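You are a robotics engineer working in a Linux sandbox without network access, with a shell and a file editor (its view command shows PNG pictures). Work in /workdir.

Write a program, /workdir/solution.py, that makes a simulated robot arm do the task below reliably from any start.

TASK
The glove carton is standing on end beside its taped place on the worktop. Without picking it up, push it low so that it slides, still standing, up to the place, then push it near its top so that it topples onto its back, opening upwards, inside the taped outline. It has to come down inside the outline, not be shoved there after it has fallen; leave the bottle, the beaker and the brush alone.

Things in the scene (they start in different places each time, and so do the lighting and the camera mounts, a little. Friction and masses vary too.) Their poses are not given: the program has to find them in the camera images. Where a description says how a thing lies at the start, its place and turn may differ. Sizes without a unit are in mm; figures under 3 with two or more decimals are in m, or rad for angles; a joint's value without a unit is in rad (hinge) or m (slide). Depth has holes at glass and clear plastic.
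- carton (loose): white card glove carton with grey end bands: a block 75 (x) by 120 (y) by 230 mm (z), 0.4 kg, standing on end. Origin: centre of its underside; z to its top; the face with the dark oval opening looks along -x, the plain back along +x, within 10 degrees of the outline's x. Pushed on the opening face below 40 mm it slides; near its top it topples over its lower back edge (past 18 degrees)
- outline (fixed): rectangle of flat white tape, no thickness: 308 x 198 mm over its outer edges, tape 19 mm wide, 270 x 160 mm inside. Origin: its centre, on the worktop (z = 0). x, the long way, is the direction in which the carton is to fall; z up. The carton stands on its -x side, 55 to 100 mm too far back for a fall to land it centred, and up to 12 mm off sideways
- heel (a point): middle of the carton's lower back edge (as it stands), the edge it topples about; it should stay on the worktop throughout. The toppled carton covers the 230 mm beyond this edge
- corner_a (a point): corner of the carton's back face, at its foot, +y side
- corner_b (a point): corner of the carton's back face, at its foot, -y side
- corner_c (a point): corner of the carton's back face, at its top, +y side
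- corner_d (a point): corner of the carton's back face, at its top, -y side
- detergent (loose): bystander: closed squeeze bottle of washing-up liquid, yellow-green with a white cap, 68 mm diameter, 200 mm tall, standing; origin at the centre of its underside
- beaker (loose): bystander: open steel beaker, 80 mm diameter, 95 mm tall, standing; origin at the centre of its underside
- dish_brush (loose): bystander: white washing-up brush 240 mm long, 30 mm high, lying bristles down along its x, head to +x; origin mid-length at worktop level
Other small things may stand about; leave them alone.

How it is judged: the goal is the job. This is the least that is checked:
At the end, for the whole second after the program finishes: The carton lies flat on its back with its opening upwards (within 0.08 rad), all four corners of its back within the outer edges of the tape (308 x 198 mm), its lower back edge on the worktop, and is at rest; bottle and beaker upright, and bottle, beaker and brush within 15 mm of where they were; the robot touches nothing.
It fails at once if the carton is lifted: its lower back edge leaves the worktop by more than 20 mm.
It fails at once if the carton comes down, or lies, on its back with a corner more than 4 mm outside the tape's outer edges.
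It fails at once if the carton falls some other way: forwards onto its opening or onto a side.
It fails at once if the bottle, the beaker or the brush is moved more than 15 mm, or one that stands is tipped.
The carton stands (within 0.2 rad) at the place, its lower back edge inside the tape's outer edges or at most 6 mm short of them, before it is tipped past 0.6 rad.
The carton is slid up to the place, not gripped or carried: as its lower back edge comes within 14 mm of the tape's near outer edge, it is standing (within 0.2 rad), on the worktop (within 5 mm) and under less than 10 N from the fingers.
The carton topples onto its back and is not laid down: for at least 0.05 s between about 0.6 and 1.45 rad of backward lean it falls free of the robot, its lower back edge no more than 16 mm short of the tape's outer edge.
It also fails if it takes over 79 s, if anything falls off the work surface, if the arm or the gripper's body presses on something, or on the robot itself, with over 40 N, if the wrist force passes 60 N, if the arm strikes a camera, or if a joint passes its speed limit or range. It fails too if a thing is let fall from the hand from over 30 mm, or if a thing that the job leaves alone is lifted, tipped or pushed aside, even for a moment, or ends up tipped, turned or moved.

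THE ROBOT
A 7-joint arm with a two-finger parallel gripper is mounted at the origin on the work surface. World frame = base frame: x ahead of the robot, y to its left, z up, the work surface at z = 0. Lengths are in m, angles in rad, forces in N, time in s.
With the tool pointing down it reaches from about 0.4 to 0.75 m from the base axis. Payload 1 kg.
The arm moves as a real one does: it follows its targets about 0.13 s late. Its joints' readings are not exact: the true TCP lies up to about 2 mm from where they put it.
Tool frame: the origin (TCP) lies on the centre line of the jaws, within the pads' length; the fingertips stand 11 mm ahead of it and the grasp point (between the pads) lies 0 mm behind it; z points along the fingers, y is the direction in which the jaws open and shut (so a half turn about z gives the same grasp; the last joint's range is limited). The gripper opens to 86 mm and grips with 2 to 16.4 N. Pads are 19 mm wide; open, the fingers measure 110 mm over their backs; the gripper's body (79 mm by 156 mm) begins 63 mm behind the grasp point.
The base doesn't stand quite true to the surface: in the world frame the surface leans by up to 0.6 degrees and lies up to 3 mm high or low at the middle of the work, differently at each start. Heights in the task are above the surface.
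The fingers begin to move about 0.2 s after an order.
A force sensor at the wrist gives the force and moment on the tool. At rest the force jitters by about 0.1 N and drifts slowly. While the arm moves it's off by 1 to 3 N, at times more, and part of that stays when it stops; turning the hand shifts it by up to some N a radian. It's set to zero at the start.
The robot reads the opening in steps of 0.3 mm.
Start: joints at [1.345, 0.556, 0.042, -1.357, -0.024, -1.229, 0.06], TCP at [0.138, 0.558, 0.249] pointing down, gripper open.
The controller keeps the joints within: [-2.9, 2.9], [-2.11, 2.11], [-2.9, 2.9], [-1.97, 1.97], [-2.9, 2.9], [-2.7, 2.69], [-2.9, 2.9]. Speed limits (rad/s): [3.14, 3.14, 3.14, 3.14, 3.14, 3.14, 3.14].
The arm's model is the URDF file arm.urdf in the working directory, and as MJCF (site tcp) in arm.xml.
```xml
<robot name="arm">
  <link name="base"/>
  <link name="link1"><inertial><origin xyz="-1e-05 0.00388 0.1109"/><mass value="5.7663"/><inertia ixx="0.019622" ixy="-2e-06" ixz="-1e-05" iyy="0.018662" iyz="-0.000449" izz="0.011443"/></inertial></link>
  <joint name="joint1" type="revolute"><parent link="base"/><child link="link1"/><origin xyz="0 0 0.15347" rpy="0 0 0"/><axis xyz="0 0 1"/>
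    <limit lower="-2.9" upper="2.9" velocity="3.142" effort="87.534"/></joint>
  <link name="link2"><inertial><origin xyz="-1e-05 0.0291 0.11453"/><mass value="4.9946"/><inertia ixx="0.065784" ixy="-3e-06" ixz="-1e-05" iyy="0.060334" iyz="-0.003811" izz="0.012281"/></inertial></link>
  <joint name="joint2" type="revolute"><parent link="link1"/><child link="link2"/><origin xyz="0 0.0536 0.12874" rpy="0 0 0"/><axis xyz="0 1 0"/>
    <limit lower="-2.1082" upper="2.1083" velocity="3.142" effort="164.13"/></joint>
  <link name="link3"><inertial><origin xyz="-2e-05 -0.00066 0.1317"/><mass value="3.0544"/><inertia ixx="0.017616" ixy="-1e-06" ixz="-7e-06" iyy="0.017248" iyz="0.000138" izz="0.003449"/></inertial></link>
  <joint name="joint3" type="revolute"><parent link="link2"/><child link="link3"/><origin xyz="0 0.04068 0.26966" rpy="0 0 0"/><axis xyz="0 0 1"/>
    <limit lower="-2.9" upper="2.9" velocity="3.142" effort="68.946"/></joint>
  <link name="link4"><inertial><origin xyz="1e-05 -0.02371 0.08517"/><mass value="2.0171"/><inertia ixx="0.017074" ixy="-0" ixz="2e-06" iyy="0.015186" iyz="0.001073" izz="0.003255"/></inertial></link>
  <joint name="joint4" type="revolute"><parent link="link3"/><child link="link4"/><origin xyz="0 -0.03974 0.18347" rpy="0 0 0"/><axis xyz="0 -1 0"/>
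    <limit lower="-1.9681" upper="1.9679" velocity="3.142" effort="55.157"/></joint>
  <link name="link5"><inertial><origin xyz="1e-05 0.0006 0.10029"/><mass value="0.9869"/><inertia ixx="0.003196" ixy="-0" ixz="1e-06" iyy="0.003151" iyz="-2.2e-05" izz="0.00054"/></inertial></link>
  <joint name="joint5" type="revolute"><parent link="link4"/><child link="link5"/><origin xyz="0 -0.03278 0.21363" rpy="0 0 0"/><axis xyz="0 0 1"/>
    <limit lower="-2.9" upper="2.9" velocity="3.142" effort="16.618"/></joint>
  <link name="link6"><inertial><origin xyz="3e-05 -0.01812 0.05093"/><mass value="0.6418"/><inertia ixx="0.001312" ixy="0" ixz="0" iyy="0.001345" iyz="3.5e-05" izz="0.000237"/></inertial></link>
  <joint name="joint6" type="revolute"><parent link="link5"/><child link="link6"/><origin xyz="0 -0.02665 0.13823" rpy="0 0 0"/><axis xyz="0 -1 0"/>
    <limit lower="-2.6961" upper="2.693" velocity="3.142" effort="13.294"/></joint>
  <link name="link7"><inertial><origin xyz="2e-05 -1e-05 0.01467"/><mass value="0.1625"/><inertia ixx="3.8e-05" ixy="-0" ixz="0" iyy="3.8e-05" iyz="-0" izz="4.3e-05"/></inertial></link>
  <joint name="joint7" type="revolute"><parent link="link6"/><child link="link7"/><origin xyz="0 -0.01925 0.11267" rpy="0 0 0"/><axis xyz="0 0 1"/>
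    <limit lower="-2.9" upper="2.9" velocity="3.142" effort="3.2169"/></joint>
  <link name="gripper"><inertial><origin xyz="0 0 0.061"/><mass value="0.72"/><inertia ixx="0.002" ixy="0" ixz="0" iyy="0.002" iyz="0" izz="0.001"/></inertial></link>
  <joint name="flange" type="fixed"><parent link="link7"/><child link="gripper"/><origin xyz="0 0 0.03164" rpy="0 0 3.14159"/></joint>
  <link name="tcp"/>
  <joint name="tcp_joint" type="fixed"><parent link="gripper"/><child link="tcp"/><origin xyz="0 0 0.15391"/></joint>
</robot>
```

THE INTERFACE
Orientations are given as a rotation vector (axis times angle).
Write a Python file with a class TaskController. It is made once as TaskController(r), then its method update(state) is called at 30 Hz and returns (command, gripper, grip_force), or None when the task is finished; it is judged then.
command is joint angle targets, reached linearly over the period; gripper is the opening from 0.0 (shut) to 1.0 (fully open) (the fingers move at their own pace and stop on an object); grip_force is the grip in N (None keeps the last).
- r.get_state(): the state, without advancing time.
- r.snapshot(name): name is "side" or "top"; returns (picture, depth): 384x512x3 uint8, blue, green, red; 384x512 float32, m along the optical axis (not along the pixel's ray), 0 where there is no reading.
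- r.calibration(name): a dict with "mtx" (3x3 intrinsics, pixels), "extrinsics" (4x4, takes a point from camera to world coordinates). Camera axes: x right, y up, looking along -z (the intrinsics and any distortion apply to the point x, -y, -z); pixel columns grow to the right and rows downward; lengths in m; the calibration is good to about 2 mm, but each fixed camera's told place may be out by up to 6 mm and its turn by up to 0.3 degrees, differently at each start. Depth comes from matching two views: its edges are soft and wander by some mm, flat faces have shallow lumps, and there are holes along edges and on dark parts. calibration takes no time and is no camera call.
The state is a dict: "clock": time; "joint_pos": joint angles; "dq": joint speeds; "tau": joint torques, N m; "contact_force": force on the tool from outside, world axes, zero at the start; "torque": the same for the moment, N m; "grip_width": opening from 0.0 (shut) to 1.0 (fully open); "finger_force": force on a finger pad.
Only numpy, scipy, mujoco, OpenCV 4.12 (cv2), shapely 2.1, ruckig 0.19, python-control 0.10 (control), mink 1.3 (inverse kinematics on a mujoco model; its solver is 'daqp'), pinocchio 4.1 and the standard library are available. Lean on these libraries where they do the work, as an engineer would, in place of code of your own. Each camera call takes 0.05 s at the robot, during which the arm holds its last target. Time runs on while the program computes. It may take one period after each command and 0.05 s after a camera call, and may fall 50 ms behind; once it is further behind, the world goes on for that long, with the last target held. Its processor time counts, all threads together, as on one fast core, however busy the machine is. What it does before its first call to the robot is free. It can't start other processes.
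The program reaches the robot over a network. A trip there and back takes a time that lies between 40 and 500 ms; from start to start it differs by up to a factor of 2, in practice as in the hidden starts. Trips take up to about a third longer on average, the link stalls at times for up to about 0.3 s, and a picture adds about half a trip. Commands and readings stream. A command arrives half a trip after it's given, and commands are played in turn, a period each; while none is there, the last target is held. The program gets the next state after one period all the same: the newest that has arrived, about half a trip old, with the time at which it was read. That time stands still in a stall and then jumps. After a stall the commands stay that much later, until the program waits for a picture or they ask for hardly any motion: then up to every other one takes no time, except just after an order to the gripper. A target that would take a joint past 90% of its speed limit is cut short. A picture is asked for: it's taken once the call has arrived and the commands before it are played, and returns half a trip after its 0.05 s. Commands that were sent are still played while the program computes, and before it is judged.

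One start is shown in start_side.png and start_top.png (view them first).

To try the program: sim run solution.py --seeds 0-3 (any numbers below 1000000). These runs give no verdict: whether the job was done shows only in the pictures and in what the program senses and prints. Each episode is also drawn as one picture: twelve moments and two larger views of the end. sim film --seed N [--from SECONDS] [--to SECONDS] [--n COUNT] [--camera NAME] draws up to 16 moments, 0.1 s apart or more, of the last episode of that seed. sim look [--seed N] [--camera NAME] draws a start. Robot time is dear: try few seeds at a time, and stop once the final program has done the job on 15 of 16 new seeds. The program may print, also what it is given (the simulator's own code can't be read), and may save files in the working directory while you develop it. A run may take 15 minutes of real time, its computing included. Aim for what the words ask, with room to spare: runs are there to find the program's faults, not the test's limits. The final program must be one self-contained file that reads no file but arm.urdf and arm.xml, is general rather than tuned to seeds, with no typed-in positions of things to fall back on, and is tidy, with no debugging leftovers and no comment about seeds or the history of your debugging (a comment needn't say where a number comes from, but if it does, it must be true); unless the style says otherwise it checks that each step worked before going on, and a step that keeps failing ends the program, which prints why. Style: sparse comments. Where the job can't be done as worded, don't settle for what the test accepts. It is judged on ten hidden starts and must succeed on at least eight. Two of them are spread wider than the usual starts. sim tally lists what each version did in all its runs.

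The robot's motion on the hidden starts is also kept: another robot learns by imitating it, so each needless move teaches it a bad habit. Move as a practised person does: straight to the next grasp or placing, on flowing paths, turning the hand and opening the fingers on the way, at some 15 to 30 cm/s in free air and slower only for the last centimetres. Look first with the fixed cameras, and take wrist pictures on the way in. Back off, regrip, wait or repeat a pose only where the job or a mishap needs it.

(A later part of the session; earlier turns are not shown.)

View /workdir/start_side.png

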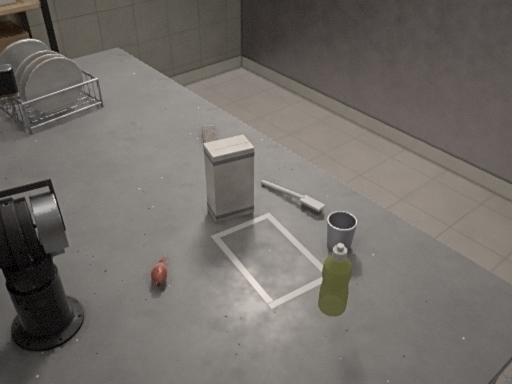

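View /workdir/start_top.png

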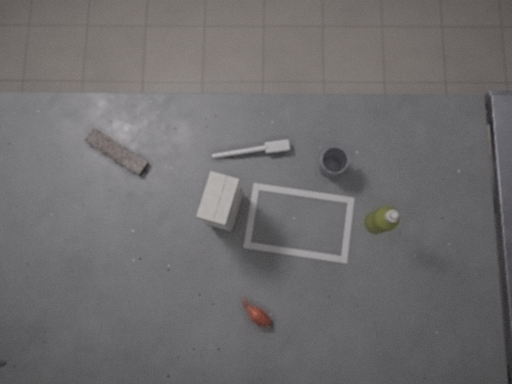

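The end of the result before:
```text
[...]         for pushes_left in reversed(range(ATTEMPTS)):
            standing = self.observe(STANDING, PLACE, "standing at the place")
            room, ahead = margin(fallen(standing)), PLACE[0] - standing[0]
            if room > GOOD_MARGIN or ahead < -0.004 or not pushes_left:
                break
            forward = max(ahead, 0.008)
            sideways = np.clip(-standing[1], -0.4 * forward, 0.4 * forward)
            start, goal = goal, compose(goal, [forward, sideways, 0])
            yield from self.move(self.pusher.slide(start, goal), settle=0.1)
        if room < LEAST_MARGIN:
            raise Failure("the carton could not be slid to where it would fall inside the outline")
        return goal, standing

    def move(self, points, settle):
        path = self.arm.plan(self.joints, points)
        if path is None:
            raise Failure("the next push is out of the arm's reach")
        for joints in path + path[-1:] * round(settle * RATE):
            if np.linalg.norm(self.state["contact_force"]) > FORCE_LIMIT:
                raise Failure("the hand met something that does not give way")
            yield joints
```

```bash
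cd /workdir; sim run solution.py --seeds 5000-5007
```

```text
seed 5000: ran (10.54 s, 0.33 s of it while the program computed)
  peaks (forces smoothed over 0.04 s; joint_speed as a share of its limit): {'wrist_N': 1.97, 'joint_speed': 0.21}
  printed:
    Done: the carton lies 39 mm inside the tape's outer edges.
seed 5001: ran (10.19 s, 0.26 s of it while the program computed)
  peaks (forces smoothed over 0.04 s; joint_speed as a share of its limit): {'wrist_N': 2.6, 'joint_speed': 0.15}
  printed:
    Done: the carton lies 35 mm inside the tape's outer edges.
seed 5002: ran (10.55 s, 0.33 s of it while the program computed)
  peaks (forces smoothed over 0.04 s; joint_speed as a share of its limit): {'wrist_N': 1.58, 'joint_speed': 0.17}
  printed:
    Done: the carton lies 37 mm inside the tape's outer edges.
seed 5003: ran (10.02 s, 0.28 s of it while the program computed)
  peaks (forces smoothed over 0.04 s; joint_speed as a share of its limit): {'wrist_N': 1.39, 'joint_speed': 0.16}
  printed:
    Done: the carton lies 37 mm inside the tape's outer edges.
seed 5004: ran (10.02 s, 0.22 s of it while the program computed)
  peaks (forces smoothed over 0.04 s; joint_speed as a share of its limit): {'wrist_N': 2.04, 'joint_speed': 0.16}
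  printed:
    Done: the carton lies 37 mm inside the tape's outer edges.
seed 5005: ran (10.2 s, 0.32 s of it while the program computed)
  peaks (forces smoothed over 0.04 s; joint_speed as a share of its limit): {'wrist_N': 1.59, 'joint_speed': 0.15}
  printed:
    Done: the carton lies 37 mm inside the tape's outer edges.
seed 5006: ran (10.12 s, 0.2 s of it while the program computed)
  peaks (forces smoothed over 0.04 s; joint_speed as a share of its limit): {'wrist_N': 2.29, 'joint_speed': 0.15}
  printed:
    Done: the carton lies 35 mm inside the tape's outer edges.
seed 5007: ran (11.09 s, 0.23 s of it while the program computed)
  peaks (forces smoothed over 0.04 s; joint_speed as a share of its limit): {'wrist_N': 3.98, 'joint_speed': 0.17}
  printed:
    Done: the carton lies 33 mm inside the tape's outer edges.
seed 5000 drawn, picture: /workdir/pics/film_24_5000.png
seed 5001 drawn, picture: /workdir/pics/film_24_5001.png
seed 5002 drawn, picture: /workdir/pics/film_24_5002.png
seed 5003 drawn, picture: /workdir/pics/film_24_5003.png
seed 5004 drawn, picture: /workdir/pics/film_24_5004.png
seed 5005 drawn, picture: /workdir/pics/film_24_5005.png
seed 5006 drawn, picture: /workdir/pics/film_24_5006.png
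seed 5007 drawn, picture: /workdir/pics/film_24_5007.png
8 run
```

```bash
cd /workdir; sim run solution.py --seeds 5008-5015 | grep -v drawn; python3 - <<'E'
import cv2,glob,numpy as np,subprocess,shutil
ims=[]
for s in range(5000,5016):
    e=cv2.imread(glob.glob('pics/film_*_%d.png'%s)[0])[675:,:600]
    p=subprocess.run(['sim','look','--seed',str(s),'--camera','top'],capture_output=True,text=True).stdout.split()[1]
    a=cv2.resize(cv2.imread(p),(600,450))
    ims.append(cv2.addWeighted(a,.4,e,.6,0)[60:420,50:530])
cv2.imwrite('pics/h.png',cv2.convertScaleAbs(np.vstack([np.hstack(ims[i:i+4]) for i in range(0,16,4)]),alpha=1.3))
E
sim film --seed 5007 --from 3.4 --to 9.4 --n 16
```

View /workdir/pics/h.png

```text
seed 5008: ran (10.22 s, 0.32 s of it while the program computed)
  peaks (forces smoothed over 0.04 s; joint_speed as a share of its limit): {'wrist_N': 1.32, 'joint_speed': 0.16}
  printed:
    Done: the carton lies 37 mm inside the tape's outer edges.
seed 5009: ran (10.13 s, 0.28 s of it while the program computed)
  peaks (forces smoothed over 0.04 s; joint_speed as a share of its limit): {'wrist_N': 2.27, 'joint_speed': 0.16}
  printed:
    Done: the carton lies 37 mm inside the tape's outer edges.
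seed 5010: ran (9.97 s, 0.26 s of it while the program computed)
  peaks (forces smoothed over 0.04 s; joint_speed as a share of its limit): {'wrist_N': 1.86, 'joint_speed': 0.16}
  printed:
    Done: the carton lies 36 mm inside the tape's outer edges.
seed 5011: ran (10.45 s, 0.29 s of it while the program computed)
  peaks (forces smoothed over 0.04 s; joint_speed as a share of its limit): {'wrist_N': 2.31, 'joint_speed': 0.15}
  printed:
    Done: the carton lies 35 mm inside the tape's outer edges.
seed 5012: ran (9.72 s, 0.17 s of it while the program computed)
  peaks (forces smoothed over 0.04 s; joint_speed as a share of its limit): {'wrist_N': 1.85, 'joint_speed': 0.16}
  printed:
    Done: the carton lies 36 mm inside the tape's outer edges.
seed 5013: ran (10.63 s, 0.31 s of it while the program computed)
  peaks (forces smoothed over 0.04 s; joint_speed as a share of its limit): {'wrist_N': 1.95, 'joint_speed': 0.18}
  printed:
    Done: the carton lies 36 mm inside the tape's outer edges.
seed 5014: ran (9.93 s, 0.26 s of it while the program computed)
  peaks (forces smoothed over 0.04 s; joint_speed as a share of its limit): {'wrist_N': 1.38, 'joint_speed': 0.16}
  printed:
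    Done: the carton lies 33 mm inside the tape's outer edges.
seed 5015: ran (10.08 s, 0.19 s of it while the program computed)
  peaks (forces smoothed over 0.04 s; joint_speed as a share of its limit): {'wrist_N': 1.9, 'joint_speed': 0.16}
  printed:
    Done: the carton lies 36 mm inside the tape's outer edges.
8 run
picture: /workdir/pics/part_1_5007.png
```

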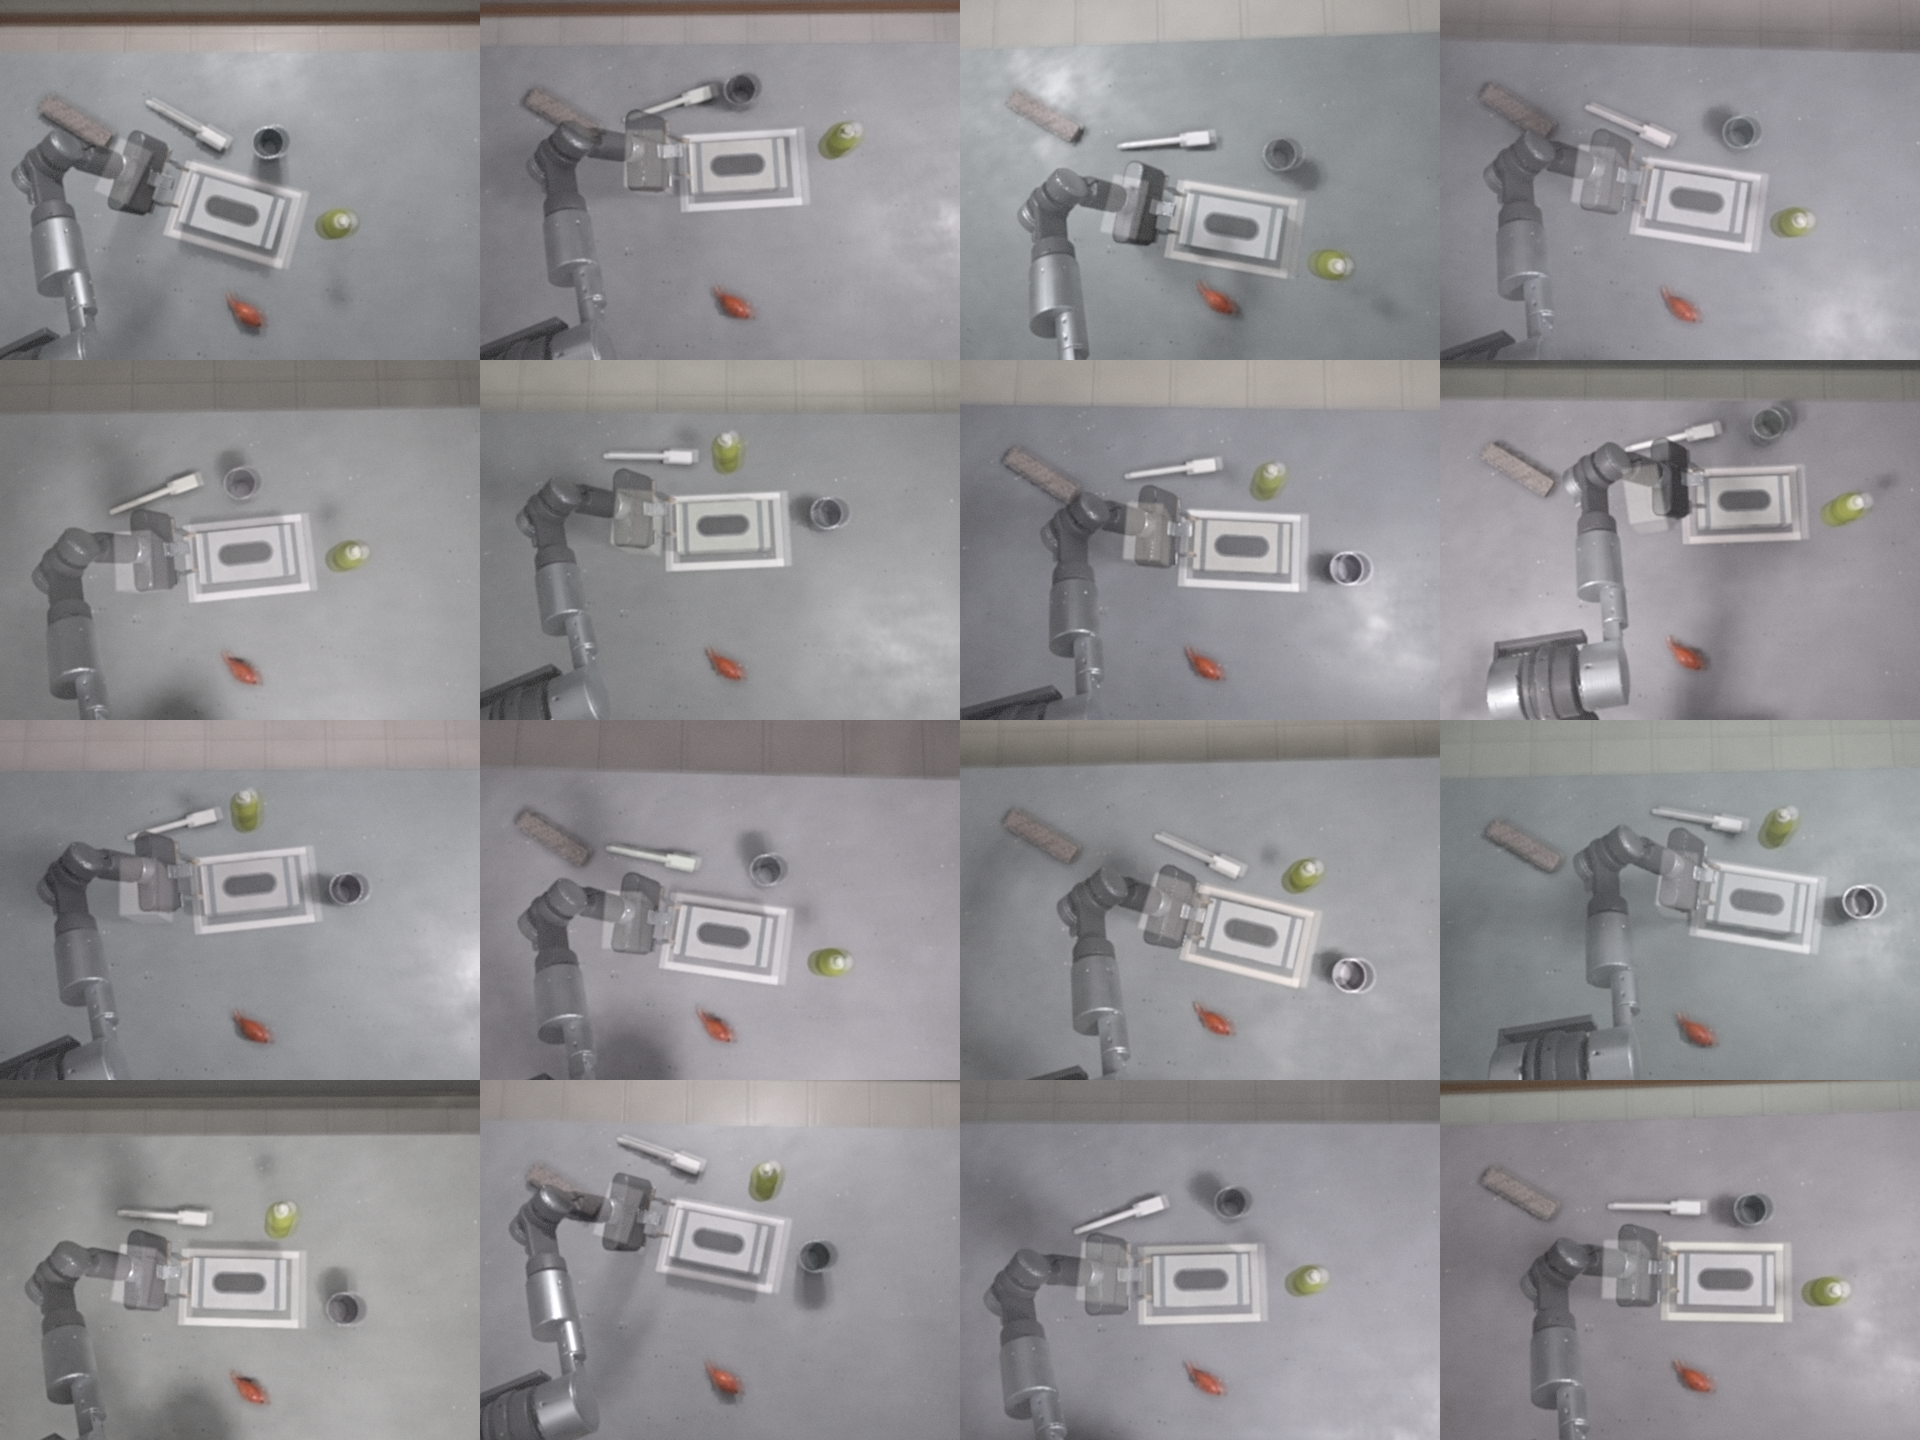

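View /workdir/pics/part_1_5007.png

```bash
cd /workdir; sim tally; sed -n '1,/^class Arm/p' solution.py
```

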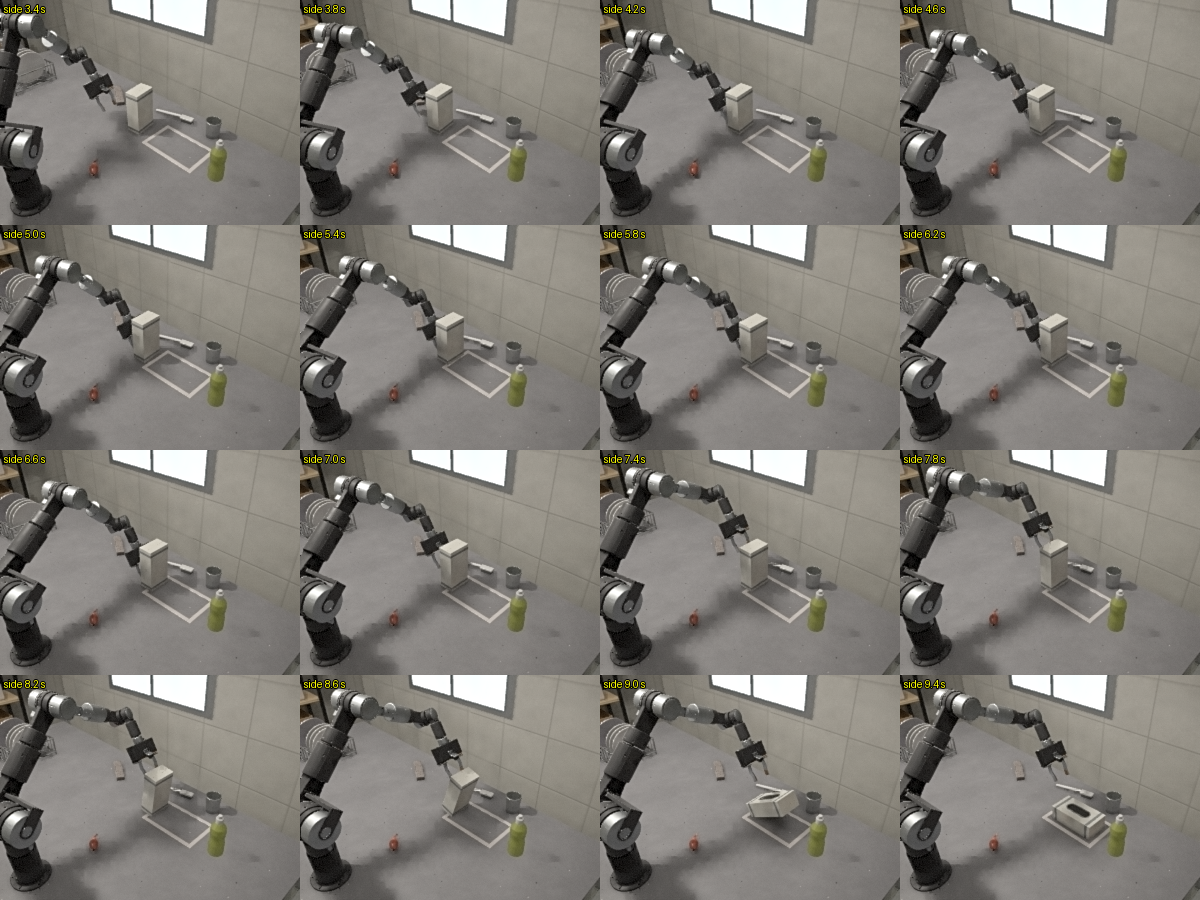

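```text
version 1, grab.py: 8 runs, on seeds 0-5,100,131; peak wrist force 2 N, highest fall 0 mm, largest shift of a thing to be left alone 0 mm
version 2, dbg.py: 2 runs, on seeds 1-2; peak wrist force 3 N, highest fall 0 mm, largest shift of a thing to be left alone 0 mm
version 3, dbg.py: 6 runs, on seeds 131,209,242,249,329,388; peak wrist force 2 N, highest fall 0 mm, largest shift of a thing to be left alone 0 mm
version 4, solution.py as it stands: 16 runs, on seeds 5000-5015; peak wrist force 4 N, highest fall 0 mm, largest shift of a thing to be left alone 0 mm
"""Slide the glove carton up to its taped outline, then topple it onto its back inside.

Both pushes use the two fingertips held apart, so that the carton squares itself to the hand.
A planar pose is (x, y, yaw); the carton's is that of its centre, with x the way it is to fall.
"""
import cv2
import mink
import mujoco
import numpy as np
from scipy.interpolate import BSpline
from scipy.ndimage import map_coordinates, uniform_filter1d
from scipy.optimize import least_squares, minimize
from scipy.spatial.transform import Rotation

RATE = 30
CAMERAS = ("top", "side")

STANDING = np.array([0.075, 0.120, 0.230])
LYING = STANDING[::-1]
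TAPE_OUTER = np.array([0.308, 0.198])
TAPE_WIDTH = 0.019
LANDING_SKID = 0.005  # the heel slips forwards as the carton comes down
PLACE = np.array([-(STANDING[0] + STANDING[2]) / 2 - LANDING_SKID, 0.0, 0.0])
START_SPREAD = np.array([0.25, 0.08, 0.6])
GOOD_MARGIN, LEAST_MARGIN = TAPE_WIDTH, 0.008

SEARCH_MIN, SEARCH_MAX = np.array([0.2, -0.6]), np.array([0.95, 0.6])
CELL = 0.003

FULL_OPENING, FINGER_THICKNESS, PAD_WIDTH, TIP_AHEAD = 0.086, 0.012, 0.019, 0.011
TILT = np.radians(32)  # fingertips lead, to keep the gripper's body off the carton
TIP_LEAD = TIP_AHEAD * np.sin(TILT) + PAD_WIDTH / 2 * np.cos(TILT)
SLIDE_HEIGHT, TOPPLE_HEIGHT = 0.035, 0.205
TOPPLE_ANGLE = np.radians(25)
LEANS = np.radians(sorted(range(-24, 25, 4), key=abs))

FREE_SPEED, SLIDE_SPEED, TOPPLE_SPEED, ACCELERATION = 0.28, 0.07, 0.09, 0.6
JOINT_SPEED, JOINT_ACCELERATION = 1.2, 8.0
FORCE_LIMIT = 20.0
ATTEMPTS = 3


class Failure(Exception):
    pass


def rot2(angle):
    return np.array([[np.cos(angle), -np.sin(angle)], [np.sin(angle), np.cos(angle)]])


def to_parent(frame, xy):
    return np.asarray(xy) @ rot2(frame[2]).T + frame[:2]


def to_local(frame, xy):
    return (np.asarray(xy) - frame[:2]) @ rot2(frame[2])


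def compose(frame, pose):
    return np.r_[to_parent(frame, pose[:2]), frame[2] + pose[2]]


def relative(frame, pose):
    """Pose of a rectangle in a frame, taking the half turn that lies nearer the frame's x."""
    return np.r_[to_local(frame, pose[:2]), (pose[2] - frame[2] + np.pi / 2) % np.pi - np.pi / 2]


def rectangle(size):
    return np.array([[-1, -1], [1, -1], [1, 1], [-1, 1]]) * np.asarray(size[:2]) / 2


def along_sides(corners, count):
    share = np.linspace(0.1, 0.9, count)[:, None]
    return corners[:, None] * (1 - share) + np.roll(corners, -1, 0)[:, None] * share


def fallen(carton):
    """Where the standing carton would lie after toppling."""
    return compose(carton, [-PLACE[0], 0, 0])


def margin(lying):
    """Least distance from the lying carton's corners in to the tape's outer edges."""
    return (TAPE_OUTER / 2 - np.abs(to_parent(lying, rectangle(LYING)))).min()


class View:
    """One picture with its depth, levelled so that the worktop is z = 0."""

    def __init__(self, picture, depth, calibration):
        self.intrinsics = calibration["mtx"]
        axes = calibration["extrinsics"][:3, :3] * [1, -1, -1]
        eye = calibration["extrinsics"][:3, 3]
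        self.whiteness = picture.min(2).astype(np.float32)

        v, u = np.indices(depth.shape)
        rays = np.dstack([u, v, np.ones_like(u)]) @ np.linalg.inv(self.intrinsics).T
        cloud = (rays * depth[..., None]) @ axes.T + eye
        valid = (depth > 0) & np.all((cloud[..., :2] > SEARCH_MIN) & (cloud[..., :2] < SEARCH_MAX), -1)

        flat = cloud[valid & (np.abs(cloud[..., 2]) < 0.03)][::20]
        if len(flat) < 100:
            raise Failure("the worktop is not in view")
        middle = np.r_[flat[:, :2].mean(0), 0]
        design = np.c_[flat[:, :2] - middle[:2], np.ones(len(flat))]
        slope_x, slope_y, height = least_squares(
            lambda p: design @ p - flat[:, 2], np.zeros(3), loss="cauchy", f_scale=0.004).x
        level = Rotation.from_rotvec([-slope_y, slope_x, 0]).as_matrix()
        shift = middle - level @ (middle + [0, 0, height])
        self.axes, self.eye = level @ axes, level @ eye + shift
        cloud = cloud @ level.T + shift

        self.heights = np.where(valid, cloud[..., 2], -1.0)
        self.points = cloud[(self.heights > 0.015) & (self.heights < STANDING[2] + 0.03)]

    def project(self, xyz):
        p = (xyz - self.eye) @ self.axes @ self.intrinsics.T
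        return p[..., :2] / p[..., 2:]

    @staticmethod
    def sample(image, uv, order=1):
        return map_coordinates(image, [uv[..., 1], uv[..., 0]], order=order)

    def tape_map(self):
        """Plan view of narrow bright stripes on the worktop."""
        x, y = np.meshgrid(*(np.arange(lo, hi, CELL) for lo, hi in zip(SEARCH_MIN, SEARCH_MAX)))
        uv = self.project(np.dstack([x, y, np.zeros_like(x)])).astype(np.float32)
        plan = cv2.remap(np.log(self.whiteness + 10), uv, None, cv2.INTER_LINEAR, borderMode=cv2.BORDER_REPLICATE)
        bare = cv2.remap(np.float32(np.abs(self.heights) < 0.015), uv, None, cv2.INTER_NEAREST)
        stripes = cv2.morphologyEx(cv2.GaussianBlur(plan, (0, 0), 0.8), cv2.MORPH_TOPHAT, np.ones((15, 15)))
        return np.minimum(stripes, 0.3) * bare

    def find_outline(self):
        stripes = self.tape_map()
        corners = rectangle(TAPE_OUTER - TAPE_WIDTH)
        half, best, guess = 32, -np.inf, None
        coarse = np.pad(cv2.pyrDown(stripes), half)
        for yaw in np.radians(np.arange(0, 180, 4)):
            template = np.zeros((2 * half + 1, 2 * half + 1), np.float32)
            polygon = np.rint(corners @ rot2(yaw).T / (2 * CELL) + half).astype(np.int32)
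            cv2.polylines(template, [polygon], True, 1.0, 2)
            _, score, _, at = cv2.minMaxLoc(cv2.matchTemplate(coarse, template / template.sum(), cv2.TM_CCORR))
            if score > best:
                best, guess = score, np.r_[SEARCH_MIN + 2 * CELL * np.array(at), yaw]

        smooth = cv2.GaussianBlur(stripes, (0, 0), 2.0)
        centre_line = along_sides(corners, 30)

        def response(pose):
            return self.sample(smooth, (to_parent(pose, centre_line) - SEARCH_MIN) / CELL)

        options = dict(initial_simplex=np.vstack([guess, guess + np.diag([0.006, 0.006, 0.05])]), xatol=2e-4)
        pose = minimize(lambda p: -response(p).mean(), guess, method="Nelder-Mead", options=options).x
        return pose if (response(pose) > 0.08).mean() > 0.65 else None

    def guess_carton(self):
        """The patch at the standing carton's height that is nearest the size of its top."""
        lid = np.uint8(np.abs(self.heights - STANDING[2]) < 0.012)
        count, labels, stats, _ = cv2.connectedComponentsWithStats(lid)
        best, guess = 0.05, None
        for label in range(1, count):
            if stats[label, cv2.CC_STAT_AREA] < 150:
                continue
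            v, u = np.nonzero(labels == label)
            rays = np.c_[u, v, np.ones_like(u)] @ np.linalg.inv(self.intrinsics).T @ self.axes.T
            xy = self.eye[:2] + rays[:, :2] * (STANDING[2] - self.eye[2]) / rays[:, 2:]
            centre, sides, angle = cv2.minAreaRect(xy.astype(np.float32))
            misfit = np.abs(np.sort(sides) - STANDING[:2]).sum()
            if misfit < best:
                best, guess = misfit, np.r_[centre, np.radians(angle + 90 * (sides[0] > sides[1]))]
        return guess

    def fit_box(self, size, guess):
        """Pose of an upright box near the guess, from depth and then from edges; None if absent."""
        def distance(pose, points):
            d = np.abs(np.c_[to_local(pose, points[:, :2]), points[:, 2] - size[2] / 2]) - size / 2
            return np.linalg.norm(np.maximum(d, 0), axis=1) + np.minimum(d.max(1), 0)

        if guess is None:
            return None
        near = self.points[distance(guess, self.points) < 0.03][::2]
        if len(near) < 200:
            return None
        pose = least_squares(distance, guess, args=(near,), loss="cauchy", f_scale=0.003, x_scale=[1, 1, 15]).x
        if self.axes[2, 2] < -0.85:  # seen aslant, the end bands pass for the rim
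            pose = self.align_edges(size, pose)

        grid = np.stack(np.meshgrid(*[np.linspace(-0.4, 0.4, 9)] * 2), -1).reshape(-1, 2) * size[:2]
        lid = self.project(np.c_[to_parent(pose, grid), np.full(len(grid), size[2])])
        seen = np.abs(self.sample(self.heights, lid, order=0) - size[2]) < 0.012
        return pose if seen.mean() > 0.6 else None

    def align_edges(self, size, pose):
        """Fit the rim of the box's top to the sharpest steps in brightness beside it."""
        def rim(candidate):
            corners = self.project(np.c_[to_parent(candidate, rectangle(size)), np.full(4, size[2])])
            return along_sides(corners, 16)

        smooth = cv2.GaussianBlur(self.whiteness, (0, 0), 1.0)
        offsets = np.linspace(-3, 3, 25)
        for _ in range(2):
            uv = rim(pose)
            normals = (uv[:, -1:] - uv[:, :1]) @ rot2(np.pi / 2)
            normals /= np.linalg.norm(normals, axis=-1, keepdims=True)
            across = uv + offsets[:, None, None, None] * normals
            steps = np.abs(self.sample(smooth, across + normals) - self.sample(smooth, across - normals))
            edges = uv + offsets[steps.argmax(0)][..., None] * normals
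            weights = np.minimum(steps.max(0) / 20, 1)
            pose = least_squares(lambda p: (weights * ((rim(p) - edges) * normals).sum(-1)).ravel(),
                                 pose, loss="soft_l1", x_scale=[1, 1, 15]).x
        return pose


class Arm:
```

```bash
cd /workdir; p=$(sim film --seed 5007 --from 8.7 --to 9.4 --n 8 | awk '{print $2}'); python3 - "$p" <<'E'
import cv2,sys,numpy as np
im=cv2.imread(sys.argv[1]); print(im.shape)
n=4 if im.shape[1]==1200 else 3
w=im.shape[1]//n; h=w*3//4
t=[im[r*h:(r+1)*h,c*w:(c+1)*w] for r in range(im.shape[0]//h) for c in range(n)][:8]
t=[cv2.resize(x[int(.35*h):int(.82*h),int(.4*w):int(.75*w)],(450,450),interpolation=cv2.INTER_CUBIC) for x in t]
cv2.imwrite('pics/h.png',np.vstack([np.hstack(t[:4]),np.hstack(t[4:])]))
E
mkdir -p dev && mv grab.py v.py perc.py t*.py k.py k2.py mc.py pl.py dbg*.py outl.npy data logs looks dev/; rm -rf __pycache__; ls
```

View /workdir/pics/h.png

```text
(900, 1200, 3)
arm.urdf
arm.xml
dev
pics
solution.py
start_side.png
start_top.png
```

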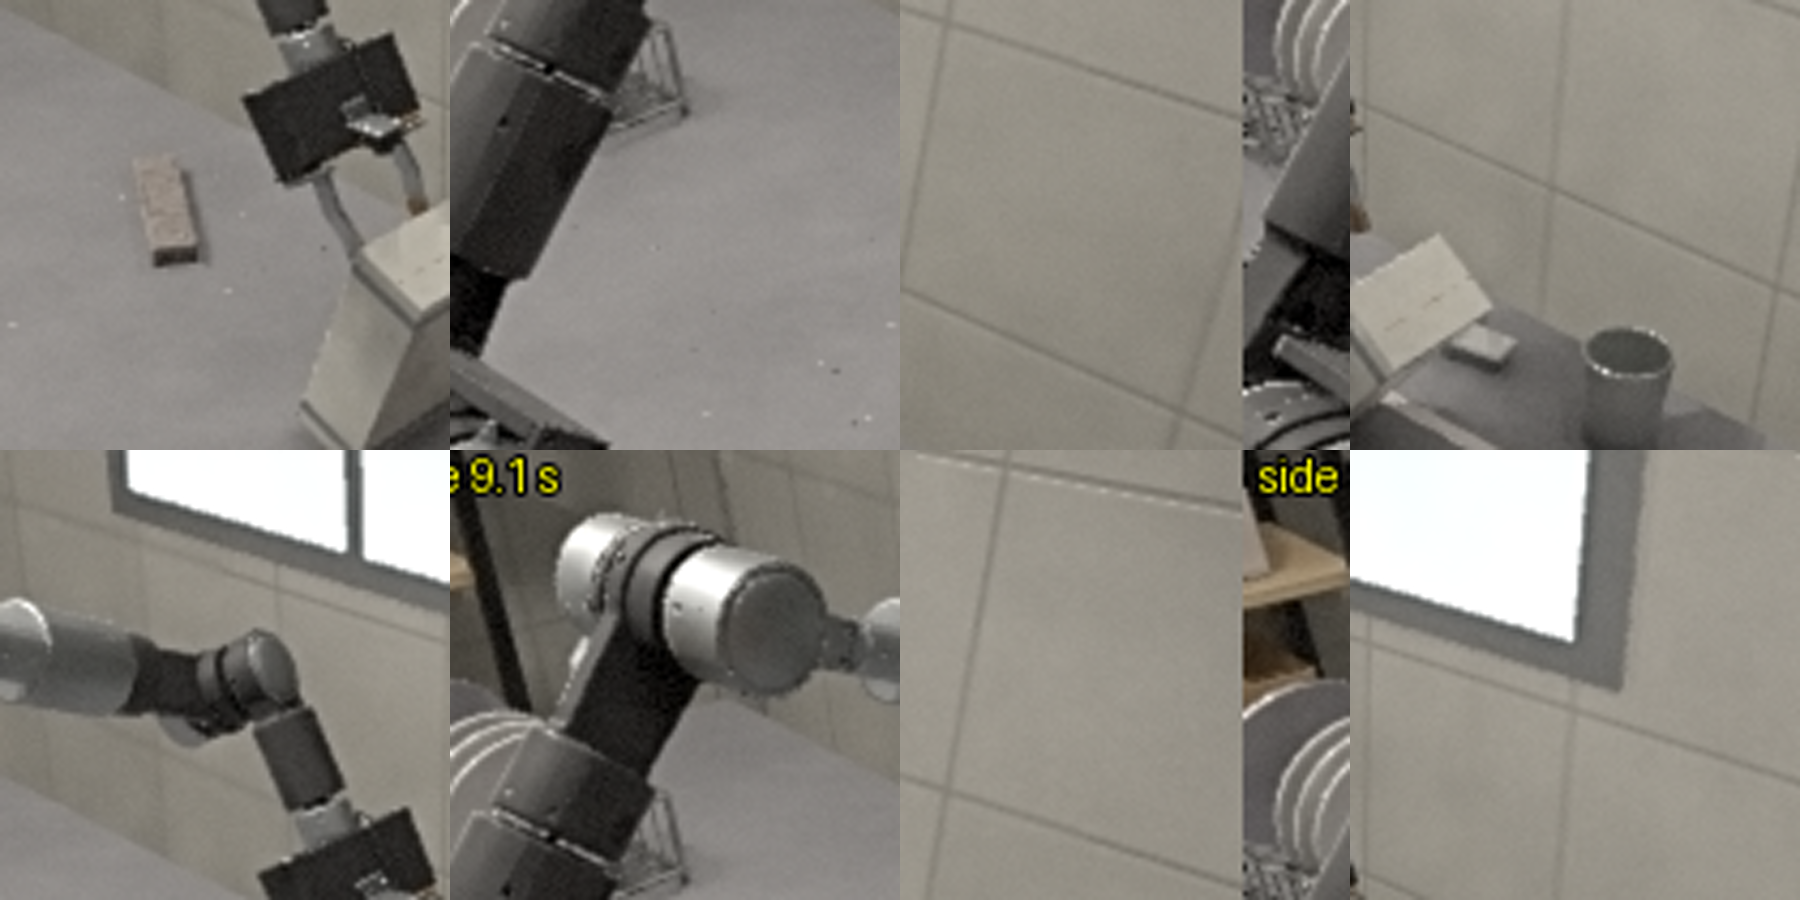

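```bash
cd /workdir; cp $(ls -t pics/part_*_5007.png | head -1) pics/h.png
```

View /workdir/pics/h.png

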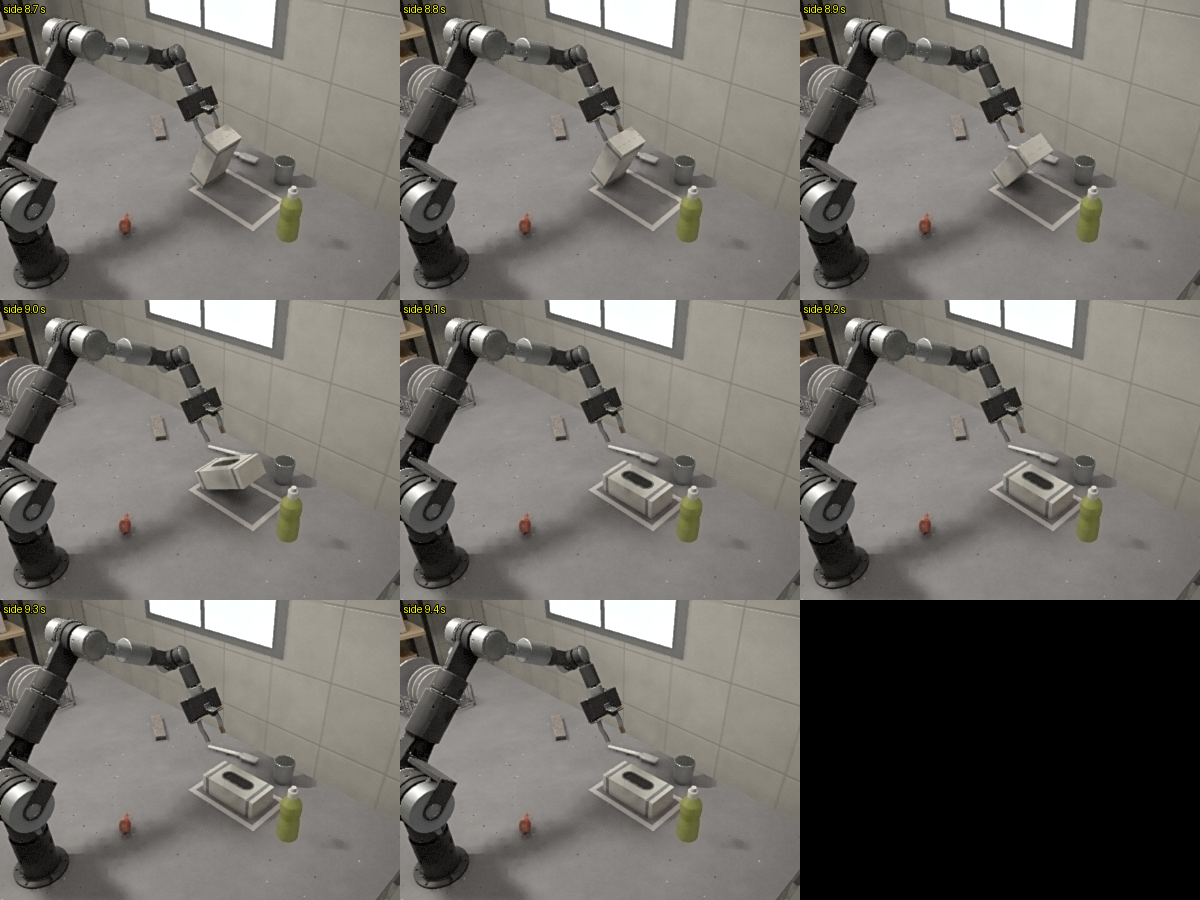

